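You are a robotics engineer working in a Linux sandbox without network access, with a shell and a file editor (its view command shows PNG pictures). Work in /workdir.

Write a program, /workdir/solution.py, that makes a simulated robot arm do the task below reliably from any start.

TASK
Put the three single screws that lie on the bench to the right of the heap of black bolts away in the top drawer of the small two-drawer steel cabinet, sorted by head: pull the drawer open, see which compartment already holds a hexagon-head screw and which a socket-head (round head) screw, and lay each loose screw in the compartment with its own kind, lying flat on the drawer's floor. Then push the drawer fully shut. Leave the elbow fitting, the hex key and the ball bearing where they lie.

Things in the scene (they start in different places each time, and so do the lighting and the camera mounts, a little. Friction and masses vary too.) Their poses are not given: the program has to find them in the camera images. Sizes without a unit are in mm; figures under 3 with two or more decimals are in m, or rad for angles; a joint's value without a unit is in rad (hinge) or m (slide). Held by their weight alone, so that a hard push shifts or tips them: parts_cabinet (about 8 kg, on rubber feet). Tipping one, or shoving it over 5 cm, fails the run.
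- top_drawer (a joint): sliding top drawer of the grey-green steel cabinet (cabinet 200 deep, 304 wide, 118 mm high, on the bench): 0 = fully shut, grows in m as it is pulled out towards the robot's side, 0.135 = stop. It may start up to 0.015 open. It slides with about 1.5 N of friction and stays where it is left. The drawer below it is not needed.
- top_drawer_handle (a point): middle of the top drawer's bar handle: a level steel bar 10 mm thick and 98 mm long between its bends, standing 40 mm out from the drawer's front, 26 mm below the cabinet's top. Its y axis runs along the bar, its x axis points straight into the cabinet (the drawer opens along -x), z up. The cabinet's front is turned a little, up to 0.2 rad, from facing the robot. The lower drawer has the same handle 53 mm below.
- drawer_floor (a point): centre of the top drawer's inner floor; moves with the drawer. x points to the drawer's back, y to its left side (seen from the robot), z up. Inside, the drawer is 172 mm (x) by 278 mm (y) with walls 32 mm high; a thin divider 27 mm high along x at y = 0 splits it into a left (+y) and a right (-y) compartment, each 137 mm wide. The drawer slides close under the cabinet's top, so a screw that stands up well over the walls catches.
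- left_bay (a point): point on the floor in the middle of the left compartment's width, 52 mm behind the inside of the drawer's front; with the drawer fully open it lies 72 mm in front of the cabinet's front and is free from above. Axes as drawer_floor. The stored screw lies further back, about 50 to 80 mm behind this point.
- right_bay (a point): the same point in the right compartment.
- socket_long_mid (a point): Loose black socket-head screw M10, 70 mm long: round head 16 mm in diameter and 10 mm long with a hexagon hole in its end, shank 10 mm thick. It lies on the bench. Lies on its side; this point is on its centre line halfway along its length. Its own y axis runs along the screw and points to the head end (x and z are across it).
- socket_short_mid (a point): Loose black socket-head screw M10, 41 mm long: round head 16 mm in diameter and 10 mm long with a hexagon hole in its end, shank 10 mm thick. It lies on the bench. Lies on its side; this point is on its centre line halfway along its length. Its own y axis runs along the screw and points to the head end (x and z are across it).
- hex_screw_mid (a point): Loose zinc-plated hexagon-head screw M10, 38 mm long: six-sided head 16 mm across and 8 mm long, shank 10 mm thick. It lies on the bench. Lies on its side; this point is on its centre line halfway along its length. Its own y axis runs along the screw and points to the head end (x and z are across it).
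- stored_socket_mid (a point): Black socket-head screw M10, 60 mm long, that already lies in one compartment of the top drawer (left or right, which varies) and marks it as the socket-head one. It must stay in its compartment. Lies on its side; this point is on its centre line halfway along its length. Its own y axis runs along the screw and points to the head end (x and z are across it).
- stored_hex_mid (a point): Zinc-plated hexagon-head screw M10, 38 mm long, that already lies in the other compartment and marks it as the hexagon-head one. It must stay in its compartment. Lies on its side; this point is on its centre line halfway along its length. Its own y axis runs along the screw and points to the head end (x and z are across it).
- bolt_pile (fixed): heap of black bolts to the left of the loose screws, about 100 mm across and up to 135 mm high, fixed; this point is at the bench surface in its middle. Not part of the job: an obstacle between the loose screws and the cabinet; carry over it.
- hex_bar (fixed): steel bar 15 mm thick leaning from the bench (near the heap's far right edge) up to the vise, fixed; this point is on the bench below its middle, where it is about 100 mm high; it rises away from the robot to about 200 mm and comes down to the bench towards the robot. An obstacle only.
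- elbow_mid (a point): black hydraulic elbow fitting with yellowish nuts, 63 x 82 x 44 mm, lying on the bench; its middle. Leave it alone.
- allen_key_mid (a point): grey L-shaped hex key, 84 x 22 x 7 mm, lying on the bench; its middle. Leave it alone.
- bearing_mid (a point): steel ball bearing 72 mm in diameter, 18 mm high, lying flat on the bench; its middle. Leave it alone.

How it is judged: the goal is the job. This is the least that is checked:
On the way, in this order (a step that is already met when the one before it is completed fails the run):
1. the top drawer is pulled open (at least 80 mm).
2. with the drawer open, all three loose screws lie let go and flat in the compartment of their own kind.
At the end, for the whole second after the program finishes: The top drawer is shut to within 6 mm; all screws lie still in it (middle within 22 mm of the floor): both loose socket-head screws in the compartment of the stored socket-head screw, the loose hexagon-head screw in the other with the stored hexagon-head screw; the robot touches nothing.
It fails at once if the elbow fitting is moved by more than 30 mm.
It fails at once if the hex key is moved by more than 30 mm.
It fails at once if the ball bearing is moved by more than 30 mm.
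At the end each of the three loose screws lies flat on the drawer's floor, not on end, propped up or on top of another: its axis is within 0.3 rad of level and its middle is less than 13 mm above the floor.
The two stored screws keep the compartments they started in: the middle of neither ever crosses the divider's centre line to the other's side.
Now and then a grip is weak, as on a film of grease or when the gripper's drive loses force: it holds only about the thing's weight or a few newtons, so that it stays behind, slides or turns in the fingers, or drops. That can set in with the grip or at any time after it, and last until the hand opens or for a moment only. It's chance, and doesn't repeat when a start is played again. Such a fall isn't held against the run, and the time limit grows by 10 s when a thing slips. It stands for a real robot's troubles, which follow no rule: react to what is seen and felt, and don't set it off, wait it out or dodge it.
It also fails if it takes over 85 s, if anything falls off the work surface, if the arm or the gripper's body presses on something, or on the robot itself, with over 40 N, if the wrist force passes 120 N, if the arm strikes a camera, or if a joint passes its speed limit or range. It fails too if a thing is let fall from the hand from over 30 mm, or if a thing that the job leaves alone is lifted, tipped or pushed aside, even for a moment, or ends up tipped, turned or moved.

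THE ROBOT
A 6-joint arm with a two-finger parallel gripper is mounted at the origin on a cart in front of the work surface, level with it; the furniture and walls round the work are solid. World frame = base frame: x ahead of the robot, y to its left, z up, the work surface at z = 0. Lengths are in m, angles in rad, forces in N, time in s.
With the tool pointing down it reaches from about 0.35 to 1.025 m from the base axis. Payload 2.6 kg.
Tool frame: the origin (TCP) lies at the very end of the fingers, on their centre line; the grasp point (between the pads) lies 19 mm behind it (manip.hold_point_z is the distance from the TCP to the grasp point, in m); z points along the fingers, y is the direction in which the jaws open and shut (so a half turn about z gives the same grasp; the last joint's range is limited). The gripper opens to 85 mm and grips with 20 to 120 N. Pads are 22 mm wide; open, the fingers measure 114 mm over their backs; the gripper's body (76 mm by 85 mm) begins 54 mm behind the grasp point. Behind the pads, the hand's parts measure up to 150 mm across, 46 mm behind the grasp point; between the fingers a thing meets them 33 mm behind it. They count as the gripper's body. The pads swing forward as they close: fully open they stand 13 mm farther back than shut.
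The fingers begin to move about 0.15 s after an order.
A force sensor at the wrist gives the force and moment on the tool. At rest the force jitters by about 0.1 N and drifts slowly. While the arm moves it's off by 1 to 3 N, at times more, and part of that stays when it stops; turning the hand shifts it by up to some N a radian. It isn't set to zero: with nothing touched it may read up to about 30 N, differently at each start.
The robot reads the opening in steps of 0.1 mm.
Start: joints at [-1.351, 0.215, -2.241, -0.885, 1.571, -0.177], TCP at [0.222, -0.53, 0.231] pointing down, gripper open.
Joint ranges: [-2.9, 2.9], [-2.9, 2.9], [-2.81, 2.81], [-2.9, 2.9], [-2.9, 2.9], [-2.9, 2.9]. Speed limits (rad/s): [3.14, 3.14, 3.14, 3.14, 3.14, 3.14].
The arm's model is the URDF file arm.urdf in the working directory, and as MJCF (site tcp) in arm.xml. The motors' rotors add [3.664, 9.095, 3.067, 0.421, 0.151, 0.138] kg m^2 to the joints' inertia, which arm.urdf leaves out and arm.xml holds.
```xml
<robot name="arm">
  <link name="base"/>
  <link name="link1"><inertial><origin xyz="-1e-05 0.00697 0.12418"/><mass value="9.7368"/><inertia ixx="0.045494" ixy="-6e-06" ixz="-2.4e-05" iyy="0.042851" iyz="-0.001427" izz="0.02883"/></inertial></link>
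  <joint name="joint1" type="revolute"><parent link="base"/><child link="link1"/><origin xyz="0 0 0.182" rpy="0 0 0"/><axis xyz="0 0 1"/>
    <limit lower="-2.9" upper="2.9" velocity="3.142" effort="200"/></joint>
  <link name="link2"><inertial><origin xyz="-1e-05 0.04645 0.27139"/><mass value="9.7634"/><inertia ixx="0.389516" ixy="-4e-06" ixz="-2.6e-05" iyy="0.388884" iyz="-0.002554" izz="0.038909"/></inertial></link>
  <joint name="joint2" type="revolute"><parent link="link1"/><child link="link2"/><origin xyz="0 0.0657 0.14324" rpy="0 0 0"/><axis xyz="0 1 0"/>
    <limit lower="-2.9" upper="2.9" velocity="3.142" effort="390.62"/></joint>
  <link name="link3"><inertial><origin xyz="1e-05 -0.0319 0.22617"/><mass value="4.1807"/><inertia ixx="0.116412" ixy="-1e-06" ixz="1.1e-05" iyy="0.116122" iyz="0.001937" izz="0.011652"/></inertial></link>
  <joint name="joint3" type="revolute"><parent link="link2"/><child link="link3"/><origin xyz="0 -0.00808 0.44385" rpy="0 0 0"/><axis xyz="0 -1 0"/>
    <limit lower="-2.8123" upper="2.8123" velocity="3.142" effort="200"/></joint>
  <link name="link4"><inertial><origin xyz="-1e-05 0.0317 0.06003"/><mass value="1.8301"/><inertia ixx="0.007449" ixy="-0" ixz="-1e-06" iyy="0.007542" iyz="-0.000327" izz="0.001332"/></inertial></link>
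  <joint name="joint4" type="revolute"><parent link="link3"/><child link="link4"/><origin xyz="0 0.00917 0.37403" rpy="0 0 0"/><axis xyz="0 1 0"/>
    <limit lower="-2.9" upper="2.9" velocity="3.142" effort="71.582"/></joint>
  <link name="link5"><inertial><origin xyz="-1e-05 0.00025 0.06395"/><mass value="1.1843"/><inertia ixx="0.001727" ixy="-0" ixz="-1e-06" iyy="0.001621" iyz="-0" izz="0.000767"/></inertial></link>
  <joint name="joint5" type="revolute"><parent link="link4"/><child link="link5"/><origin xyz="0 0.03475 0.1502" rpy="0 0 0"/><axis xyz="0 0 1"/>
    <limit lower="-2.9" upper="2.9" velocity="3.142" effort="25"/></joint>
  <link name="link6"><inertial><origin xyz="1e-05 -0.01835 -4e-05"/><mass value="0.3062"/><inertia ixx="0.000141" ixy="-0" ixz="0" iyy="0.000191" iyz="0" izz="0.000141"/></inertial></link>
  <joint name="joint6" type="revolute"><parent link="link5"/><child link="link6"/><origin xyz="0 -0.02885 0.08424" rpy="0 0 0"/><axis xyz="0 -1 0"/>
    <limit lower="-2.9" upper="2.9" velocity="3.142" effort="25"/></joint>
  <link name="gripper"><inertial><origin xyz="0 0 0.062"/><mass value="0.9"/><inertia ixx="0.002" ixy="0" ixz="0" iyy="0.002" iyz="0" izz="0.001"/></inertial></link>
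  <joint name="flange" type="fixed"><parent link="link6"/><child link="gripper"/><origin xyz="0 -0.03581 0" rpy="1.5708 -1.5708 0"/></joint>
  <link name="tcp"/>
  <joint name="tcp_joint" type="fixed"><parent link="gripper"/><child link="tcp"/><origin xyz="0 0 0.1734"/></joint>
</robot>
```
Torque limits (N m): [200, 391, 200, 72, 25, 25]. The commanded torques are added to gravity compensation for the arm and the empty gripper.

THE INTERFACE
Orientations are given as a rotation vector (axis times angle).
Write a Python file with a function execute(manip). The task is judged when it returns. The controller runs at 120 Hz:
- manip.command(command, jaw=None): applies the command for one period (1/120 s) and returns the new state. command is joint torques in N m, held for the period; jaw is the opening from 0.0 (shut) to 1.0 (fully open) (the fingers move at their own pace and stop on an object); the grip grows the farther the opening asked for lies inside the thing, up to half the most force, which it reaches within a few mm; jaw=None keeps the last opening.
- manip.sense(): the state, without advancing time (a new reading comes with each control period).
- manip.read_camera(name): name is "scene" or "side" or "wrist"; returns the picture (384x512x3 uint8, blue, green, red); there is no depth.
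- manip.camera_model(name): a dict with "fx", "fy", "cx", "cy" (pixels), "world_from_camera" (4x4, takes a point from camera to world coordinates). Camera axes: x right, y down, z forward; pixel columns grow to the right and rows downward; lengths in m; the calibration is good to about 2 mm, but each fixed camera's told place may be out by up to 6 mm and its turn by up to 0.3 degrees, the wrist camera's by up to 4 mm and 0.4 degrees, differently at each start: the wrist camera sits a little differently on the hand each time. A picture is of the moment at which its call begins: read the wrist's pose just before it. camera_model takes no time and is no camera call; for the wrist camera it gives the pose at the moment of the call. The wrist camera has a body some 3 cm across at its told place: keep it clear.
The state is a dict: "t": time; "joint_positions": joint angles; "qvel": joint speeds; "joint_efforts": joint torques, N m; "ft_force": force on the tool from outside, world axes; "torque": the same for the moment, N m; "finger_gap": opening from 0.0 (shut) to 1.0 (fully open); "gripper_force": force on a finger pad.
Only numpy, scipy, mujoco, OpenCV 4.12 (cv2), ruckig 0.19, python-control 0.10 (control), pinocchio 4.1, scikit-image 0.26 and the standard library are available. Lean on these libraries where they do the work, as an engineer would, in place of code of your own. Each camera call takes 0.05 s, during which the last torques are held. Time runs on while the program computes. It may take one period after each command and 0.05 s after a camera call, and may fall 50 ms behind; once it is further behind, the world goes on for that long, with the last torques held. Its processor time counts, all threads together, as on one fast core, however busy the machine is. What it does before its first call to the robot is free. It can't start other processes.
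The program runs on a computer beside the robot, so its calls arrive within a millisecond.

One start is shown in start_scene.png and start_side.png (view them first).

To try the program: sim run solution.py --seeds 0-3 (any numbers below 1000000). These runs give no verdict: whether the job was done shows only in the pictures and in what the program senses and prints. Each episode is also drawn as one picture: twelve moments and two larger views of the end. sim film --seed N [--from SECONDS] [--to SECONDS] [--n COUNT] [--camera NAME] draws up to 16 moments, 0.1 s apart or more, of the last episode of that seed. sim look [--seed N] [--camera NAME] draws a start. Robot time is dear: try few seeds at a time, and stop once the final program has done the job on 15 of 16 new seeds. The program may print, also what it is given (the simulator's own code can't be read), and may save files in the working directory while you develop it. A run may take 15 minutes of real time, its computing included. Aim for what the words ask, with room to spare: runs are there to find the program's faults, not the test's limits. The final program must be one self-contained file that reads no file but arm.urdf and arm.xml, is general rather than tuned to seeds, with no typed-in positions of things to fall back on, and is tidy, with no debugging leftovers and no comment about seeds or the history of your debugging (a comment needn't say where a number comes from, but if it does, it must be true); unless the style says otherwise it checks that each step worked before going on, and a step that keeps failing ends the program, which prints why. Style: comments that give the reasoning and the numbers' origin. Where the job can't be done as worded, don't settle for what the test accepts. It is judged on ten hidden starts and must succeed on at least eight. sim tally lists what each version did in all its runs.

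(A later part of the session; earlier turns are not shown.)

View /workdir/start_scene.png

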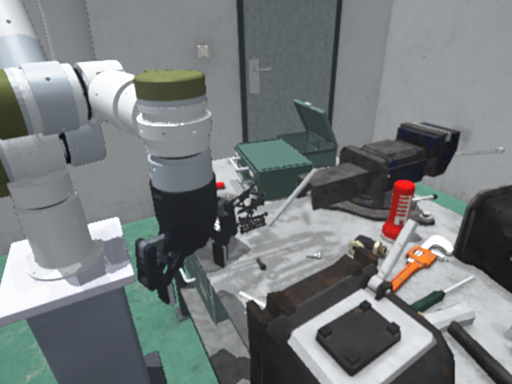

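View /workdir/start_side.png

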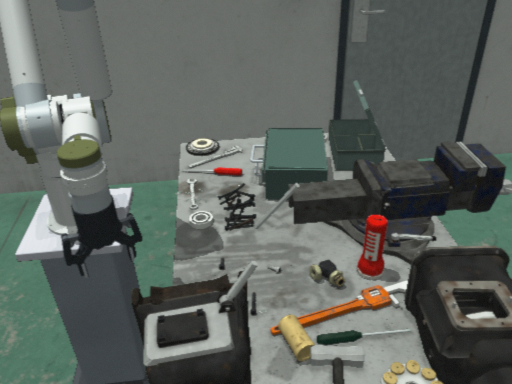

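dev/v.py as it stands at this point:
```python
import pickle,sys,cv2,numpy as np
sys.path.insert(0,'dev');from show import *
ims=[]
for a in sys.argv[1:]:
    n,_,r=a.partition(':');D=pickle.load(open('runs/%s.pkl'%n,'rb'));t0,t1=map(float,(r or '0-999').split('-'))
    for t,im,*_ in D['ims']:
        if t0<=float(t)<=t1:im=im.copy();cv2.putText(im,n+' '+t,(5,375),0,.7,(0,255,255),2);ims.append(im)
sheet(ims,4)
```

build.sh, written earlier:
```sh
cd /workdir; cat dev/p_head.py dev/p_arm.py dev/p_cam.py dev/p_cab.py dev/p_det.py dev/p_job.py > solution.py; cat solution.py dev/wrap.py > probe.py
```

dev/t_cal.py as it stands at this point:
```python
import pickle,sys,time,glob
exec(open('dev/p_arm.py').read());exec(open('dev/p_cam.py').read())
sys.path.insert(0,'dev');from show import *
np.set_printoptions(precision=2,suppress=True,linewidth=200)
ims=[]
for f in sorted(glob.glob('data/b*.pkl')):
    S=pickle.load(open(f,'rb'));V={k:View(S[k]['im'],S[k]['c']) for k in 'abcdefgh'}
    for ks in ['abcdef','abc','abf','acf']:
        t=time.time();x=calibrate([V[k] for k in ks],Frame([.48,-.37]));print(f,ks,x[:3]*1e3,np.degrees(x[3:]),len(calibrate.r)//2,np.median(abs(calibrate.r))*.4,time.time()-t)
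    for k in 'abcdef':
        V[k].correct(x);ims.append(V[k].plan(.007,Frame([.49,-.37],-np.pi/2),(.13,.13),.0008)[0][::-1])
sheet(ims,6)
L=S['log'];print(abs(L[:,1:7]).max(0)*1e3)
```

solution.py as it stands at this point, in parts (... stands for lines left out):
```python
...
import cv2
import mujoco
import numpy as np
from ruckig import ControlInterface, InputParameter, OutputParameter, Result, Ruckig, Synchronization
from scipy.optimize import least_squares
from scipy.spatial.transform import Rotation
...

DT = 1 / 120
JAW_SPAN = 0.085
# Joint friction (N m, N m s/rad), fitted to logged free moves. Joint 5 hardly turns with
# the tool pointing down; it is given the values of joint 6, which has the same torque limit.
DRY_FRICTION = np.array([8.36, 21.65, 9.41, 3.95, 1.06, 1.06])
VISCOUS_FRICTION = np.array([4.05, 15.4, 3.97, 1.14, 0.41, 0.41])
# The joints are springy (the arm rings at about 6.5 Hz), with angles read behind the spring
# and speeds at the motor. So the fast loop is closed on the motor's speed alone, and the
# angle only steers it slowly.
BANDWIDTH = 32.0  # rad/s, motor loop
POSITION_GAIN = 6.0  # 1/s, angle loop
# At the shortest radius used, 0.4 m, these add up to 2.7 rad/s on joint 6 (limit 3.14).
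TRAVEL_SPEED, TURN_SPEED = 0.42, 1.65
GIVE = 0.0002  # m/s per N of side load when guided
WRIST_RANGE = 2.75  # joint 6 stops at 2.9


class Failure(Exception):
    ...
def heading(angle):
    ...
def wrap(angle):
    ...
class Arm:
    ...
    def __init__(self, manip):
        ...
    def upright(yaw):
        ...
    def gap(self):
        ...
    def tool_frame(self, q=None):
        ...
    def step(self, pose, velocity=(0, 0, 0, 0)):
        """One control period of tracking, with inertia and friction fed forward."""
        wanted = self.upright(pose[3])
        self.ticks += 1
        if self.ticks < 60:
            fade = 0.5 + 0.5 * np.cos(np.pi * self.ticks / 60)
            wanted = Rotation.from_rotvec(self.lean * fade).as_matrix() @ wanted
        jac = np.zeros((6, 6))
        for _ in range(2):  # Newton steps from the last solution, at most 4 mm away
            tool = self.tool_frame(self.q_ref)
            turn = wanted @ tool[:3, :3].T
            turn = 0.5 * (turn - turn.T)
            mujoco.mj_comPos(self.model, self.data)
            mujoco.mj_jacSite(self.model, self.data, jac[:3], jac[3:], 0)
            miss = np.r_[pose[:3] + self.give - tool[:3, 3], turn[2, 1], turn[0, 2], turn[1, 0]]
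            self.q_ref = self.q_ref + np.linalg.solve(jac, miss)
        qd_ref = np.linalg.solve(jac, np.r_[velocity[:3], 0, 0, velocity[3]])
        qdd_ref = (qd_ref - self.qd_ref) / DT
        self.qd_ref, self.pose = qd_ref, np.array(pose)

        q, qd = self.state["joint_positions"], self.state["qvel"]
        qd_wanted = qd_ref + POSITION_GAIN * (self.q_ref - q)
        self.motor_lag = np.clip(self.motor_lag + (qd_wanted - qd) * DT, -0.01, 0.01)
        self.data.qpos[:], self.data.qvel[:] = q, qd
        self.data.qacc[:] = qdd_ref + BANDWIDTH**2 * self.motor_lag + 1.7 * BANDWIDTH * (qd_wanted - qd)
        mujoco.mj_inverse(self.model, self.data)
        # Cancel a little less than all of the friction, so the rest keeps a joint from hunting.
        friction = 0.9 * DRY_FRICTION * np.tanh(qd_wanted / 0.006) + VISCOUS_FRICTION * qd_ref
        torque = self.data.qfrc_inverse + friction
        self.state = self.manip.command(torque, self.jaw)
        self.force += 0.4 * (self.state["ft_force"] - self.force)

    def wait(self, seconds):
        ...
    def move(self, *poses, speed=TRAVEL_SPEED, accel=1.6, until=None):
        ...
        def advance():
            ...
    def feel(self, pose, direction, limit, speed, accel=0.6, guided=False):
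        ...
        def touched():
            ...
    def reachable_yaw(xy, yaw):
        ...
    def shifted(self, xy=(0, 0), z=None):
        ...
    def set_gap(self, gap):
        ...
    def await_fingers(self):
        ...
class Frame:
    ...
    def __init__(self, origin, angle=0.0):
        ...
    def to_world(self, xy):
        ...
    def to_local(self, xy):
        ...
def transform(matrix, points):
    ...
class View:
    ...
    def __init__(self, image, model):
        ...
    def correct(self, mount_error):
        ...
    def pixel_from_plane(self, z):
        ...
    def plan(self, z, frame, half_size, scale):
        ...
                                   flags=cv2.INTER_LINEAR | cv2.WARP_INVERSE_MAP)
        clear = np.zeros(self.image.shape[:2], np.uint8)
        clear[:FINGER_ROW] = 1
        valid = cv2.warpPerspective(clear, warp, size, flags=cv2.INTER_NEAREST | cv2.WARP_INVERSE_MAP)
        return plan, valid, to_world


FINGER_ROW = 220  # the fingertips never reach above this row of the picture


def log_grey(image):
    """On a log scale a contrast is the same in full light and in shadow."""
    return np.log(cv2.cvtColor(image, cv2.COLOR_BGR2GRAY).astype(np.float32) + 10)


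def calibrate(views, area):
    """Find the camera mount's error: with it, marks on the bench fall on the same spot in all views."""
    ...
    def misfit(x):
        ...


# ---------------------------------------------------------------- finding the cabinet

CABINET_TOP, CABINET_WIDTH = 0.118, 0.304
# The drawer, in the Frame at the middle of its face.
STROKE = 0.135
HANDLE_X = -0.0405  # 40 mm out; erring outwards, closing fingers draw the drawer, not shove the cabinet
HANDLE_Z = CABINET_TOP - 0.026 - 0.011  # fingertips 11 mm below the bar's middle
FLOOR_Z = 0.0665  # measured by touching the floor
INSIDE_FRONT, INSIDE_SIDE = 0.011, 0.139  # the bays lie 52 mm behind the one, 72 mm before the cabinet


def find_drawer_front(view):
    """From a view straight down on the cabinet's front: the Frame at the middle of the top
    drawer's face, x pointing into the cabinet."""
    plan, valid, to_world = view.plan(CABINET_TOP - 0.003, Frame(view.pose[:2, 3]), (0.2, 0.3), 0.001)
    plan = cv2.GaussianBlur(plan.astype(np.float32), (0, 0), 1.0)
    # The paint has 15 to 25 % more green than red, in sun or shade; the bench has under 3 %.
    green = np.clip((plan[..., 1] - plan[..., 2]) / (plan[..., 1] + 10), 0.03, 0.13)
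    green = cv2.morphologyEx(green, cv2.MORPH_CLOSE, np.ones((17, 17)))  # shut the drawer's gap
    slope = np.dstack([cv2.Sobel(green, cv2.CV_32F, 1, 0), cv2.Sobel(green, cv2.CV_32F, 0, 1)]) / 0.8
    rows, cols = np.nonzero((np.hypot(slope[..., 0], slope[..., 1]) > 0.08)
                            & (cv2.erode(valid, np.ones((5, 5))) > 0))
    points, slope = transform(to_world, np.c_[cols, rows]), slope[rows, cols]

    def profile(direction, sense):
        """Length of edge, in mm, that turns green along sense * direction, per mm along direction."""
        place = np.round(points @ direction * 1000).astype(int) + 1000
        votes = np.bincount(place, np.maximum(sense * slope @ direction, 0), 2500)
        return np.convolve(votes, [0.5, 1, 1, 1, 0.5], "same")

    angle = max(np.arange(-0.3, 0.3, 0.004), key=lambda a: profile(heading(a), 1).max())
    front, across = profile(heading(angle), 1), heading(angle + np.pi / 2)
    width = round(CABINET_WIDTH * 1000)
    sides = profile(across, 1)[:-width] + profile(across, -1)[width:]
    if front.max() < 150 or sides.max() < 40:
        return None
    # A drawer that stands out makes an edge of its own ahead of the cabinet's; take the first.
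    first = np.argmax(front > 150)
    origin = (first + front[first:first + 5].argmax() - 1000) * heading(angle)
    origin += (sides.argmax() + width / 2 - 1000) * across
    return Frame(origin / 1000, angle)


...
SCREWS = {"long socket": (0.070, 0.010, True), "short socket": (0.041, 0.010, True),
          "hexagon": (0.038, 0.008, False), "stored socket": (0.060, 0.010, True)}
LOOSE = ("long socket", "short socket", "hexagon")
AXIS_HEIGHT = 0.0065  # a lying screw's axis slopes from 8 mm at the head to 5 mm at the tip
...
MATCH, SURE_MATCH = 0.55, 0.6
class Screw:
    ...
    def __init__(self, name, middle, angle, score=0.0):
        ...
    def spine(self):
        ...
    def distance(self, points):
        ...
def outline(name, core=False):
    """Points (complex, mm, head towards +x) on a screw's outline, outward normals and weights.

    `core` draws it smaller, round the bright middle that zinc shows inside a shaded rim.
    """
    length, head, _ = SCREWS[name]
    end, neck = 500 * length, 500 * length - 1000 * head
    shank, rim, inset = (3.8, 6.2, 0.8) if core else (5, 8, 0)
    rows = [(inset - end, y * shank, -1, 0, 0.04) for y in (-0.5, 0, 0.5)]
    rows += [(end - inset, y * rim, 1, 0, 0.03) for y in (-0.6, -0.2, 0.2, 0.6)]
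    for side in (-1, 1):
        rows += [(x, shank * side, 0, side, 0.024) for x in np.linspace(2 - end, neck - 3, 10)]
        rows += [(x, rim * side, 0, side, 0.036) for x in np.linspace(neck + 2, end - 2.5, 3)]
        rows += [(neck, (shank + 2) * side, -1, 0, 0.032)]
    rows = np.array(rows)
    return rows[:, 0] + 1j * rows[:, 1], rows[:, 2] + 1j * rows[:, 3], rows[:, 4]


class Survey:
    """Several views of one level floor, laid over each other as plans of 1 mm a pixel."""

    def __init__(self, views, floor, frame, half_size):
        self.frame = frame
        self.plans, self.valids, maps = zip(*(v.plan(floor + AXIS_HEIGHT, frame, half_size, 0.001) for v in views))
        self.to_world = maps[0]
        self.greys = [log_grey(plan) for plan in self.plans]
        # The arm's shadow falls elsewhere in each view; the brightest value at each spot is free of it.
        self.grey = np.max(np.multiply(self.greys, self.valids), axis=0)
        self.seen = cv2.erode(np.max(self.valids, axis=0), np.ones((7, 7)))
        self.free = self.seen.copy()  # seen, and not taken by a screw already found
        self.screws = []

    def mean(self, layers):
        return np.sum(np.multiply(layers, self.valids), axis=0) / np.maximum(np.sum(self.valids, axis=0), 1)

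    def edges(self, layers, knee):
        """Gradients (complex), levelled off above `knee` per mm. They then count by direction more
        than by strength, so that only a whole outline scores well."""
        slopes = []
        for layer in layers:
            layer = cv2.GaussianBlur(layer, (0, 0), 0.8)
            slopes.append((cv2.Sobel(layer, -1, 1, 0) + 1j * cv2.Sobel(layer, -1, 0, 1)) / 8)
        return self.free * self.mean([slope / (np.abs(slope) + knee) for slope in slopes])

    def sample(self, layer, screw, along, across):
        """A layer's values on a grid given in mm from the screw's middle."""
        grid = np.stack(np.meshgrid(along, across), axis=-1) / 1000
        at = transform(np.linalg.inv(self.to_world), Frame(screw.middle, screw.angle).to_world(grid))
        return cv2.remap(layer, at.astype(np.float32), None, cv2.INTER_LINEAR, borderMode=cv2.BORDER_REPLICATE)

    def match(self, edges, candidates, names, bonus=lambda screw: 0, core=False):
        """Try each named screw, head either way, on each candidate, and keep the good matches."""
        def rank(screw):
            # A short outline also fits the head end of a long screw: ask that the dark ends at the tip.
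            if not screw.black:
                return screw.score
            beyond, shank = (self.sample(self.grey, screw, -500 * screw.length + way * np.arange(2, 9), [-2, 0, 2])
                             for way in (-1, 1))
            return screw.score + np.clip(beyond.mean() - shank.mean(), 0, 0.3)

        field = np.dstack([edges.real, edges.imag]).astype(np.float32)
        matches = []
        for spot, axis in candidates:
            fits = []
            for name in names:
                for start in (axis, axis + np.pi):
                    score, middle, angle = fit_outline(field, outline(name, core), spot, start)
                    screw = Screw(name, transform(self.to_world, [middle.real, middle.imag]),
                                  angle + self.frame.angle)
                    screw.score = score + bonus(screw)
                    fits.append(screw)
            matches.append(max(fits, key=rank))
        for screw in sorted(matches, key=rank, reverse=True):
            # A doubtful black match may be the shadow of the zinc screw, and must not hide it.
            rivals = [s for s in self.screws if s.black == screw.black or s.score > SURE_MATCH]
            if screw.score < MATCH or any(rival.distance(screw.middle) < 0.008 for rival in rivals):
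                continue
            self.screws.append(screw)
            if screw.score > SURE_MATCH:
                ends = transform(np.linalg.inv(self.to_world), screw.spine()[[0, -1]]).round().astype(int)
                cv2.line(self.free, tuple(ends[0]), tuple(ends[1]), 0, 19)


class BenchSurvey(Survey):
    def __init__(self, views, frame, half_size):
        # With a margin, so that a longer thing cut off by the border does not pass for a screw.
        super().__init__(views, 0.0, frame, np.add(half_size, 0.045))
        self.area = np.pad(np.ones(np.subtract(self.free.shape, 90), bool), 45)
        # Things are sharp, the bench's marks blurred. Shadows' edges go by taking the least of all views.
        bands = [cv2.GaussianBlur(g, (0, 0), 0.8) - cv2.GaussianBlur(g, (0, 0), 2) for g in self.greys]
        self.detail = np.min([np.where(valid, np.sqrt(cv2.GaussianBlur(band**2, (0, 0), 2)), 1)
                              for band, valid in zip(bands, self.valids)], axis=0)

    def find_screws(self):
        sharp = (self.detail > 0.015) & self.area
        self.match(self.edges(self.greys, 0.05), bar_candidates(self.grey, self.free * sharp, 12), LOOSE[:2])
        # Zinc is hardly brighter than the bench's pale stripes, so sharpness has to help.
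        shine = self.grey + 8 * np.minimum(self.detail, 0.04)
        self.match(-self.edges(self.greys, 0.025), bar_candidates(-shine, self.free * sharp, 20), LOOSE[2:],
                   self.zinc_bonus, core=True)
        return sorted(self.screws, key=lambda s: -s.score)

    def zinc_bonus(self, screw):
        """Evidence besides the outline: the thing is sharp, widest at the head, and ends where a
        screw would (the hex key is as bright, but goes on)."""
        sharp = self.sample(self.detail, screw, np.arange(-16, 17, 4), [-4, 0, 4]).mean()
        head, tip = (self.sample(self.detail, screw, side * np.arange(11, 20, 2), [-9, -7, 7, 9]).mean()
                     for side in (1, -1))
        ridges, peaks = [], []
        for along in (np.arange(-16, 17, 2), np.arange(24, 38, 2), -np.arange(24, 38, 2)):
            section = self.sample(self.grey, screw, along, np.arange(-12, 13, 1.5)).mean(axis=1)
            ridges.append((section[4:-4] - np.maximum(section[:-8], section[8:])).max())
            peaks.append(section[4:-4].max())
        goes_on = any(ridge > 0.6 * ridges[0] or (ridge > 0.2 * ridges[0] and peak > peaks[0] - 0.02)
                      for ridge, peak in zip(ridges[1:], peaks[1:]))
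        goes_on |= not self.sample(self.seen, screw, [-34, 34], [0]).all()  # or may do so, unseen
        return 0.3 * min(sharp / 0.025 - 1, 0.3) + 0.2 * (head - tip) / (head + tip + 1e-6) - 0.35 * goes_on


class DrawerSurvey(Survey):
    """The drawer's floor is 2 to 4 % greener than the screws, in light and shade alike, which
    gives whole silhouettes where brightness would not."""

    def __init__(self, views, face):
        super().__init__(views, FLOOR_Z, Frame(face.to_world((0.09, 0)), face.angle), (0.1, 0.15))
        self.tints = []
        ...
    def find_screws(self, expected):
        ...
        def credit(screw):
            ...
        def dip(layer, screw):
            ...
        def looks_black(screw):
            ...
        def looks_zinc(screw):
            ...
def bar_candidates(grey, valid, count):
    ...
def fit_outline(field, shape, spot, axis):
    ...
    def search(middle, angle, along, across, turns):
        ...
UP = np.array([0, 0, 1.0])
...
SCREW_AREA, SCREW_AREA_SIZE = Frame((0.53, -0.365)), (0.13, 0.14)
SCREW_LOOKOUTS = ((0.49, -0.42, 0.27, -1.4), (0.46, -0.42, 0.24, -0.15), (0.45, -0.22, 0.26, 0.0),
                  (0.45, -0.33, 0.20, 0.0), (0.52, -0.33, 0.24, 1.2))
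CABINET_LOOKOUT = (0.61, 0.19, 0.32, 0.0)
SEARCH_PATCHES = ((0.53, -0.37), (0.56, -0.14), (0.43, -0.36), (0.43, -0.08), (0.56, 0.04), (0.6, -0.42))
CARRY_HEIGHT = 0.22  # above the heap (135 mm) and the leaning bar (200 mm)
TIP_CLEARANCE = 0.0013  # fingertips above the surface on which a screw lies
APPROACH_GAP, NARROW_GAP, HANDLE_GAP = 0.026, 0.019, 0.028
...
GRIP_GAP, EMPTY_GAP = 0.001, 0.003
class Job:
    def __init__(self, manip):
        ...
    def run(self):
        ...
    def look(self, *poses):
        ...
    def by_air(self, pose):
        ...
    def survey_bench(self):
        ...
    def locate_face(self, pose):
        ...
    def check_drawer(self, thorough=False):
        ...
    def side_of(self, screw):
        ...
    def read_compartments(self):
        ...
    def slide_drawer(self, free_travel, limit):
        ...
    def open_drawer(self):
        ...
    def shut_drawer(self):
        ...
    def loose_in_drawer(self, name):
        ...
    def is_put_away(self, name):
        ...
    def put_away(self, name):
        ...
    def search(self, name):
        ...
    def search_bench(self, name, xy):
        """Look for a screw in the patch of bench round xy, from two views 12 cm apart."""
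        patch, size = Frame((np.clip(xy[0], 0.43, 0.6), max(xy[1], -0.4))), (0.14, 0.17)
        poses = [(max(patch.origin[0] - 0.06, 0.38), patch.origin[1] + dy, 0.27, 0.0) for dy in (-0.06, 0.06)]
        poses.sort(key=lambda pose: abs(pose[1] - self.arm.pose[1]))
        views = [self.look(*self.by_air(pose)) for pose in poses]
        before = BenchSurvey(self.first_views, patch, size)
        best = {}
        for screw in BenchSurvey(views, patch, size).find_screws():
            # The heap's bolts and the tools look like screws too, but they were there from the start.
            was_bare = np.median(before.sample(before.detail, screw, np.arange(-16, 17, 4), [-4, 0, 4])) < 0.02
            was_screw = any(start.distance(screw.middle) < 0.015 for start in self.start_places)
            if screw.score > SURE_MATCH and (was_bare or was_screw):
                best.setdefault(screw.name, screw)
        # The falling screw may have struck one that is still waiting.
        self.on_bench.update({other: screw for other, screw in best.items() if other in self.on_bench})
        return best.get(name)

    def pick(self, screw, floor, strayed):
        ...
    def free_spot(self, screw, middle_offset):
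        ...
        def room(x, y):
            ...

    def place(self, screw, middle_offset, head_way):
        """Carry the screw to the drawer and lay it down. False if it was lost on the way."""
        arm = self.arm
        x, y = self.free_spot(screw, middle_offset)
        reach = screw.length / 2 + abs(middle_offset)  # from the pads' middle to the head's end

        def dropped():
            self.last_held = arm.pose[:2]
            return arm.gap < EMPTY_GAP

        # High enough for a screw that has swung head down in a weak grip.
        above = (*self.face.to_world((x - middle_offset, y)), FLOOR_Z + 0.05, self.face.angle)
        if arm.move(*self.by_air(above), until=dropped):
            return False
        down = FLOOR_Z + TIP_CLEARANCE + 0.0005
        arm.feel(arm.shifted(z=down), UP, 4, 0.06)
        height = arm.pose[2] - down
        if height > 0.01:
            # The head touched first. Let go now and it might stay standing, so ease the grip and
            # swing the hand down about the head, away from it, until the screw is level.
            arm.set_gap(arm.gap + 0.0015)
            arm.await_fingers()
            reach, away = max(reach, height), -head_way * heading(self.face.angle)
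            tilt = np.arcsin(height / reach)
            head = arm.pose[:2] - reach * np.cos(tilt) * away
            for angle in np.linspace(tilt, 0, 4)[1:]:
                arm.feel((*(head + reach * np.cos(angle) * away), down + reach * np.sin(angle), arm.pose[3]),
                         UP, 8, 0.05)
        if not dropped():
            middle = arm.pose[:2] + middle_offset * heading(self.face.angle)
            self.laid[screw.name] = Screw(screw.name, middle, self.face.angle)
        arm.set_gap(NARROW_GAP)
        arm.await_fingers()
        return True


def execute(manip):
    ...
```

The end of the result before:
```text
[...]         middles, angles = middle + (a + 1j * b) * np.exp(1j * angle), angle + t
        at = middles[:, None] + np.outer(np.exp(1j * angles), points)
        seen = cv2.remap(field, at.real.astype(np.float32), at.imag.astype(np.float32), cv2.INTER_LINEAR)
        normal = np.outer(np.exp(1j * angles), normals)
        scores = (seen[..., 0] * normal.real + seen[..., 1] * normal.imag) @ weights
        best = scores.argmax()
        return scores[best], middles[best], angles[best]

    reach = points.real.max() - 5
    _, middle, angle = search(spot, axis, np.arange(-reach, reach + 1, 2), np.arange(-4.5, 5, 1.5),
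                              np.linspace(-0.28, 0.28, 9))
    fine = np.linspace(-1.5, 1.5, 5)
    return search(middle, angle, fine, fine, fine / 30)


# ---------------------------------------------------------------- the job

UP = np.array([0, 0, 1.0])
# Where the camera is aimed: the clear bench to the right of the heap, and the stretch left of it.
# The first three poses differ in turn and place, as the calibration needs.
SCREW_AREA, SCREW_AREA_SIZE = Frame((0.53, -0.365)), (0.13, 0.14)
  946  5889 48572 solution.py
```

```bash
cd /workdir; python - <<'E'
def sub(f,*pairs):
    s=open(f).read()
    for a,b in pairs:
        assert a in s,a
        s=s.replace(a,b)
    open(f,'w').write(s)
sub('dev/p_arm.py',("about 6.5 Hz","about 6 Hz"),("# At the shortest radius used, 0.4 m, these add up","# m/s and rad/s. At 0.4 m from the base these add up"),("last solution, at most 4 mm away","last solution, a few mm away"))
sub('dev/p_cam.py',("FINGER_ROW = 220  # the fingertips never reach above this row of the picture\n\n\n",""),("wrist camera\n\nclass Frame","wrist camera\n\nFINGER_ROW = 220  # the fingertips stay below this row of the picture\n\n\nclass Frame"))
sub('dev/p_cab.py',("# 40 mm out; erring outwards, closing fingers draw the drawer, not shove the cabinet","# 40 mm and a little, so the closing fingers pull the drawer rather than push it"),
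 ("INSIDE_FRONT, INSIDE_SIDE = 0.011, 0.139  # the bays lie 52 mm behind the one, 72 mm before the cabinet","INSIDE_FRONT = STROKE - 0.072 - 0.052  # a bay is 72 mm before the cabinet and 52 mm behind this wall\nINSIDE_SIDE = 0.278 / 2"),
 ("# The paint has 15 to 25 % more green than red, in sun or shade; the bench has under 3 %.","# The paint has far more green than red, in light or shade; the grey bench has about as much."))
sub('dev/p_det.py',("floor is 2 to 4 % greener","floor is a few percent greener"))
sub('dev/p_job.py',("        self.on_bench.update({other: screw for other, screw in best.items() if other in self.on_bench})\n",
"""        for other in best.keys() & self.on_bench.keys():
            if self.on_bench[other].distance(best[other].middle) < 0.08:
                self.on_bench[other] = best[other]
"""),
("""        def dropped():
            self.last_held = arm.pose[:2]
""","""        grip_forces = []

        def dropped():
            self.last_held = arm.pose[:2]
            grip_forces.append(arm.state["gripper_force"])
"""),
("head's end\n\n        grip_forces","head's end\n        grip_forces"),
("        down = FLOOR_Z + TIP","""        if min(grip_forces) < 20:  # the least that a sound grip gives
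            print(f"The grip on the {screw.name} screw went weak on the way, but it is still held.")
        down = FLOOR_Z + TIP"""))
E
sh dev/build.sh; python - <<'E'
w=open('/workdir/dev/wrap.py').read().replace('    #HOOKS\n','''    _run=Job.run
    def run(s):
        _run(s);a=list(s.in_drawer);J['f']=s.face.origin;s.slide_drawer(-.115,-.143);s.laid={};s.check_drawer()
        print('moved mm',[(x.name,round(1e3*min(np.linalg.norm(x.middle-y.middle) for y in s.in_drawer),1)) for x in a])
    Job.run=run
''')
open('/workdir/probe.py','w').write(open('/workdir/solution.py').read()+w)
E
sim run probe.py --seeds 32-33; python dev/v.py 25:47-99 26:47-99
```

View /workdir/pics/z.png

```text
seed 32: ran (62.48 s, 1.32 s of it while the program computed)
  peaks (forces smoothed over 0.04 s; joint_speed as a share of its limit): {'wrist_N': 12.05, 'joint_speed': 0.55}
  printed:
    3.7 see hexagon 0.82 | long socket 0.75 | short socket 0.75 | hexagon 0.56
    5.5 face [0.6076 0.1948] -0.072
    11.7 slide True [0.4828 0.2038] travel 0.1251 
    14.3 see stored socket 0.93 | hexagon 0.68
    18.0 pick long socket [ 0.461 -0.277] yaw -0.07 gap 0.0064 F 60 True
    The grip on the long socket screw went weak on the way, but it is still held.
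    24.3 see long socket 1.08 | stored socket 1.06 | hexagon 0.79
    28.2 pick short socket [ 0.4802 -0.4356] yaw -0.05 gap 0.0070 F 59 True
    34.6 see short socket 1.09 | long socket 1.08 | stored socket 1.06 | hexagon 0.80
    38.7 pick hexagon [ 0.5846 -0.3518] yaw -2.70 gap 0.0070 F 59 True
    45.1 see short socket 1.09 | long socket 1.08 | stored socket 1.05 | hexagon 0.86 | hexagon 0.81
    51.6 slide True [0.6177 0.1941] travel 0.1353 
    58.3 slide True [0.4827 0.2038] travel 0.1353 
    60.9 see stored socket 1.06 | short socket 0.97 | long socket 0.96 | hexagon 0.78 | hexagon 0.73
    moved mm [('short socket', np.float64(0.1)), ('long socket', np.float64(0.1)), ('stored socket', np.float64(0.1)), ('hexagon', np.float64(0.1)), ('hexagon', np.float64(0.6))]
    Done: the three screws are put away and the drawer is shut.
    WEAK 18.19-22.22
    file 25 maxq6 2.02
seed 33: ran (63.04 s, 1.27 s of it while the program computed)
  peaks (forces smoothed over 0.04 s; joint_speed as a share of its limit): {'wrist_N': 11.4, 'joint_speed': 0.55}
  printed:
    3.7 see hexagon 0.79 | short socket 0.74 | long socket 0.73
    5.5 face [0.6178 0.1973] -0.100
    11.8 slide True [0.4918 0.2099] travel 0.1266 
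    14.4 see stored socket 0.93 | hexagon 0.68
    18.1 pick long socket [ 0.4449 -0.2679] yaw -0.90 gap 0.0064 F 59 True
    24.4 see long socket 1.08 | stored socket 1.06 | hexagon 0.79
    28.3 pick short socket [ 0.53   -0.4402] yaw 1.01 gap 0.0070 F 59 True
    34.8 see long socket 1.08 | short socket 1.07 | stored socket 1.06 | hexagon 0.79
    39.0 pick hexagon [ 0.6025 -0.3347] yaw -3.11 gap 0.0070 F 59 True
    45.6 see long socket 1.08 | short socket 1.07 | stored socket 1.05 | hexagon 0.87 | hexagon 0.79
    52.2 slide True [0.6264 0.1964] travel 0.1353 
    58.8 slide True [0.4918 0.21  ] travel 0.1354 
    61.5 see stored socket 1.05 | long socket 0.96 | short socket 0.95 | hexagon 0.78 | hexagon 0.75
    moved mm [('long socket', np.float64(0.1)), ('short socket', np.float64(0.1)), ('stored socket', np.float64(0.3)), ('hexagon', np.float64(0.8)), ('hexagon', np.float64(0.3))]
    Done: the three screws are put away and the drawer is shut.
    file 26 maxq6 2.46
seed 32 drawn, picture: /workdir/pics/film_40_32.png
seed 33 drawn, picture: /workdir/pics/film_40_33.png
2 run
```

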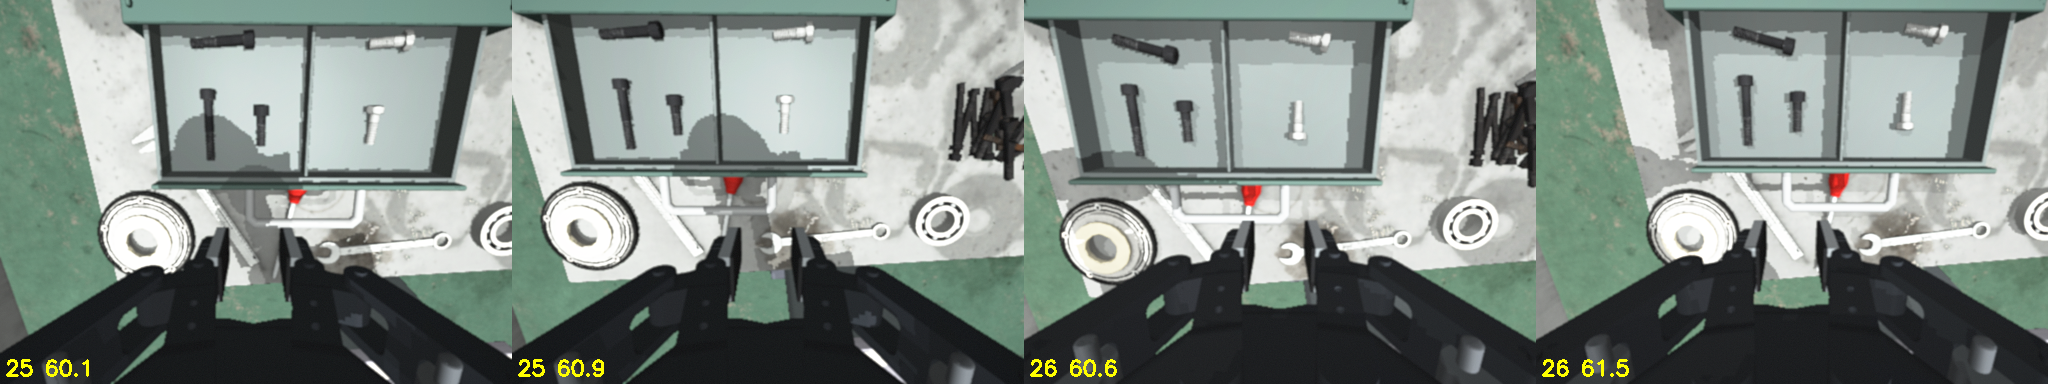

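```bash
cd /workdir; sim run solution.py --seeds 100-107
```

```text
seed 100: ran (52.76 s, 1.03 s of it while the program computed)
  peaks (forces smoothed over 0.04 s; joint_speed as a share of its limit): {'wrist_N': 8.39, 'joint_speed': 0.54}
  printed:
    The grip on the long socket screw went weak on the way, but it is still held.
    Done: the three screws are put away and the drawer is shut.
seed 101: ran (54.45 s, 1.01 s of it while the program computed)
  peaks (forces smoothed over 0.04 s; joint_speed as a share of its limit): {'wrist_N': 8.5, 'joint_speed': 0.54}
  printed:
    Done: the three screws are put away and the drawer is shut.
seed 102: ran (53.04 s, 1.07 s of it while the program computed)
  peaks (forces smoothed over 0.04 s; joint_speed as a share of its limit): {'wrist_N': 8.2, 'joint_speed': 0.54}
  printed:
    Done: the three screws are put away and the drawer is shut.
seed 103: ran (52.71 s, 1.04 s of it while the program computed)
  peaks (forces smoothed over 0.04 s; joint_speed as a share of its limit): {'wrist_N': 8.94, 'joint_speed': 0.55}
  printed:
    The grip on the hexagon screw went weak on the way, but it is still held.
    Done: the three screws are put away and the drawer is shut.
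seed 104: ran (53.58 s, 1.07 s of it while the program computed)
  peaks (forces smoothed over 0.04 s; joint_speed as a share of its limit): {'wrist_N': 8.23, 'joint_speed': 0.55}
  printed:
    Done: the three screws are put away and the drawer is shut.
seed 105: ran (53.28 s, 1.03 s of it while the program computed)
  peaks (forces smoothed over 0.04 s; joint_speed as a share of its limit): {'wrist_N': 8.53, 'joint_speed': 0.55}
  printed:
    The grip on the short socket screw went weak on the way, but it is still held.
    Done: the three screws are put away and the drawer is shut.
seed 106: ran (51.86 s, 1.01 s of it while the program computed)
  peaks (forces smoothed over 0.04 s; joint_speed as a share of its limit): {'wrist_N': 8.67, 'joint_speed': 0.62}
  printed:
    The grip on the long socket screw went weak on the way, but it is still held.
    Done: the three screws are put away and the drawer is shut.
seed 107: ran (54.41 s, 1.03 s of it while the program computed)
  peaks (forces smoothed over 0.04 s; joint_speed as a share of its limit): {'wrist_N': 8.05, 'joint_speed': 0.56}
  printed:
    Done: the three screws are put away and the drawer is shut.
seed 100 drawn, picture: /workdir/pics/film_48_100.png
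seed 101 drawn, picture: /workdir/pics/film_48_101.png
seed 102 drawn, picture: /workdir/pics/film_48_102.png
seed 103 drawn, picture: /workdir/pics/film_48_103.png
seed 104 drawn, picture: /workdir/pics/film_48_104.png
seed 105 drawn, picture: /workdir/pics/film_48_105.png
seed 106 drawn, picture: /workdir/pics/film_48_106.png
seed 107 drawn, picture: /workdir/pics/film_48_107.png
8 run
```

```bash
cd /workdir; sim run solution.py --seeds 108-115; sim tally solution.py
```

View /workdir/pics/film_48_106.png

```text
seed 108: ran (53.6 s, 1.02 s of it while the program computed)
  peaks (forces smoothed over 0.04 s; joint_speed as a share of its limit): {'wrist_N': 8.54, 'joint_speed': 0.57}
  printed:
    The grip on the long socket screw went weak on the way, but it is still held.
    Done: the three screws are put away and the drawer is shut.
seed 109: ran (52.88 s, 1.01 s of it while the program computed)
  peaks (forces smoothed over 0.04 s; joint_speed as a share of its limit): {'wrist_N': 8.91, 'joint_speed': 0.54}
  printed:
    The grip on the long socket screw went weak on the way, but it is still held.
    Done: the three screws are put away and the drawer is shut.
seed 110: ran (52.77 s, 1.08 s of it while the program computed)
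  peaks (forces smoothed over 0.04 s; joint_speed as a share of its limit): {'wrist_N': 8.41, 'joint_speed': 0.62}
  printed:
    Done: the three screws are put away and the drawer is shut.
seed 111: ran (52.19 s, 1.02 s of it while the program computed)
  peaks (forces smoothed over 0.04 s; joint_speed as a share of its limit): {'wrist_N': 9.09, 'joint_speed': 0.55}
  printed:
    Done: the three screws are put away and the drawer is shut.
seed 112: ran (53.73 s, 1.05 s of it while the program computed)
  peaks (forces smoothed over 0.04 s; joint_speed as a share of its limit): {'wrist_N': 8.29, 'joint_speed': 0.54}
  printed:
    Done: the three screws are put away and the drawer is shut.
seed 113: ran (52.74 s, 1.02 s of it while the program computed)
  peaks (forces smoothed over 0.04 s; joint_speed as a share of its limit): {'wrist_N': 8.63, 'joint_speed': 0.55}
  printed:
    The grip on the short socket screw went weak on the way, but it is still held.
    Done: the three screws are put away and the drawer is shut.
seed 114: ran (52.08 s, 1.07 s of it while the program computed)
  peaks (forces smoothed over 0.04 s; joint_speed as a share of its limit): {'wrist_N': 8.26, 'joint_speed': 0.55}
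  printed:
    Done: the three screws are put away and the drawer is shut.
seed 115: ran (54.15 s, 1.01 s of it while the program computed)
  peaks (forces smoothed over 0.04 s; joint_speed as a share of its limit): {'wrist_N': 9.02, 'joint_speed': 0.56}
  printed:
    Done: the three screws are put away and the drawer is shut.
seed 108 drawn, picture: /workdir/pics/film_56_108.png
seed 109 drawn, picture: /workdir/pics/film_56_109.png
seed 110 drawn, picture: /workdir/pics/film_56_110.png
seed 111 drawn, picture: /workdir/pics/film_56_111.png
seed 112 drawn, picture: /workdir/pics/film_56_112.png
seed 113 drawn, picture: /workdir/pics/film_56_113.png
seed 114 drawn, picture: /workdir/pics/film_56_114.png
seed 115 drawn, picture: /workdir/pics/film_56_115.png
8 run
versions 1-3: 9 runs
version 4, probe.py: 2 runs, on seeds 8-9; peak wrist force 3 N, highest fall 0 mm, largest shift of a thing to be left alone 0 mm
version 5, probe.py: 2 runs, on seeds 10-11; peak wrist force 11 N, highest fall 0 mm, largest shift of a thing to be left alone 0 mm
version 6, probe.py: 2 runs, on seeds 12-13; peak wrist force 11 N, highest fall 0 mm, largest shift of a thing to be left alone 0 mm
version 7, probe.py: 6 runs, on seeds 14-19; peak wrist force 26 N, highest fall 0 mm, largest shift of a thing to be left alone 0 mm
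version 8, probe.py: 8 runs, on seeds 20-27; peak wrist force 10 N, highest fall 0 mm, largest shift of a thing to be left alone 0 mm
version 9, probe.py: 3 runs, on seeds 20,25,28; peak wrist force 23 N, highest fall 158 mm, largest shift of a thing to be left alone 0 mm
version 10, probe.py: 2 runs, on seeds 29-30; peak wrist force 47 N, highest fall 117 mm, largest shift of a thing to be left alone 0 mm
version 11, probe.py: 2 runs, on seeds 30-31; peak wrist force 12 N, highest fall 90 mm, largest shift of a thing to be left alone 0 mm
version 12, probe.py: 1 runs, on seeds 31; peak wrist force 120 N, highest fall 0 mm, largest shift of a thing to be left alone 0 mm
version 13, probe.py: 1 runs, on seeds 31; peak wrist force 14 N, highest fall 3 mm, largest shift of a thing to be left alone 0 mm
version 14, probe.py: 2 runs, on seeds 32-33; peak wrist force 12 N, highest fall 0 mm, largest shift of a thing to be left alone 0 mm
version 15, solution.py as it stands: 16 runs, on seeds 100-115; peak wrist force 9 N, highest fall 0 mm, largest shift of a thing to be left alone 0 mm
```

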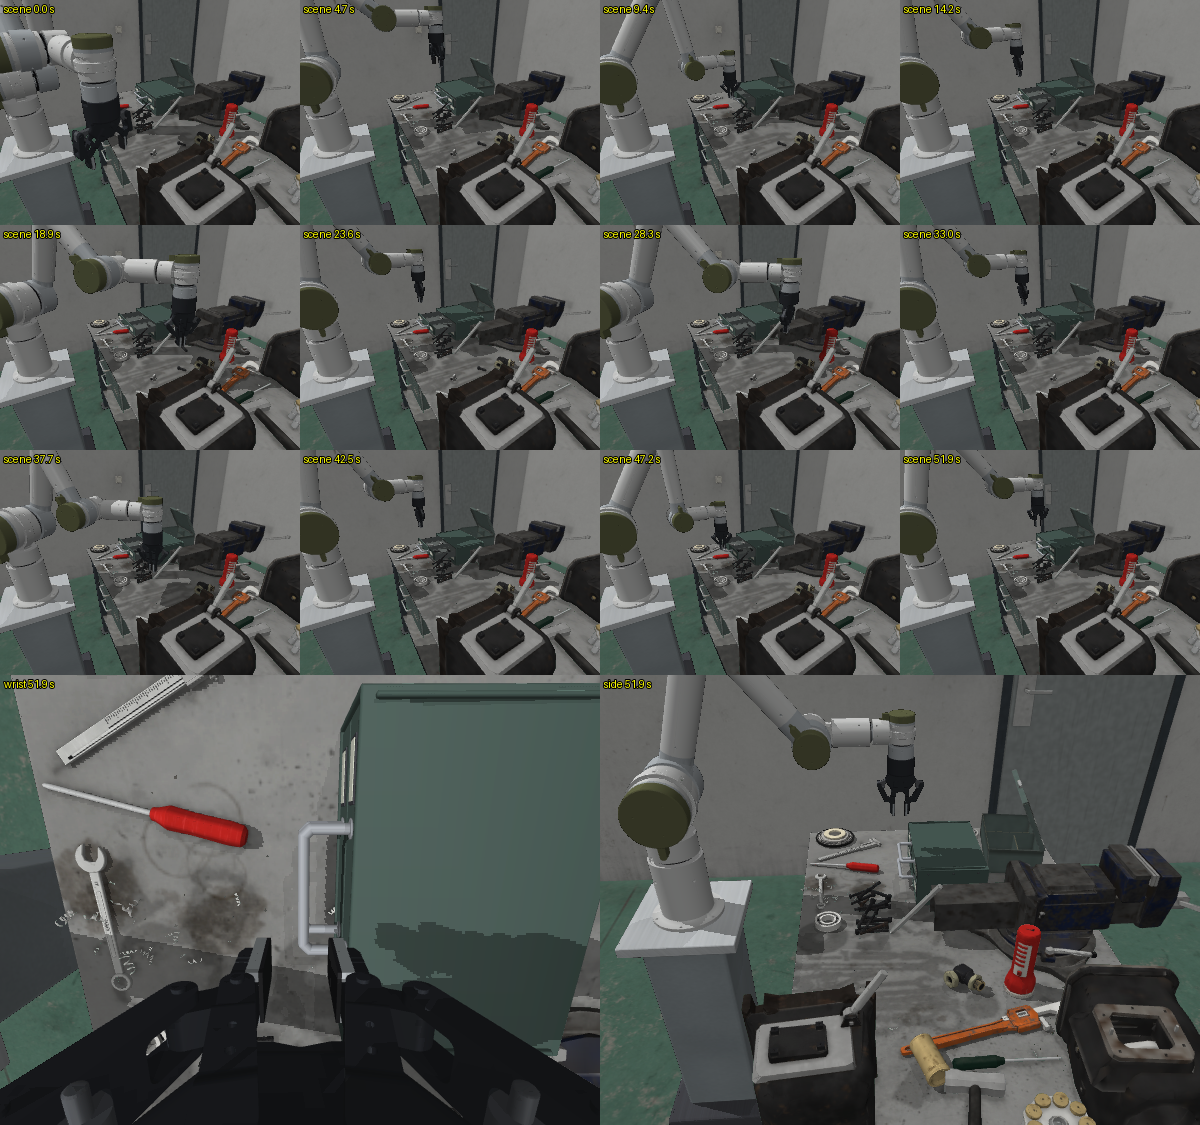

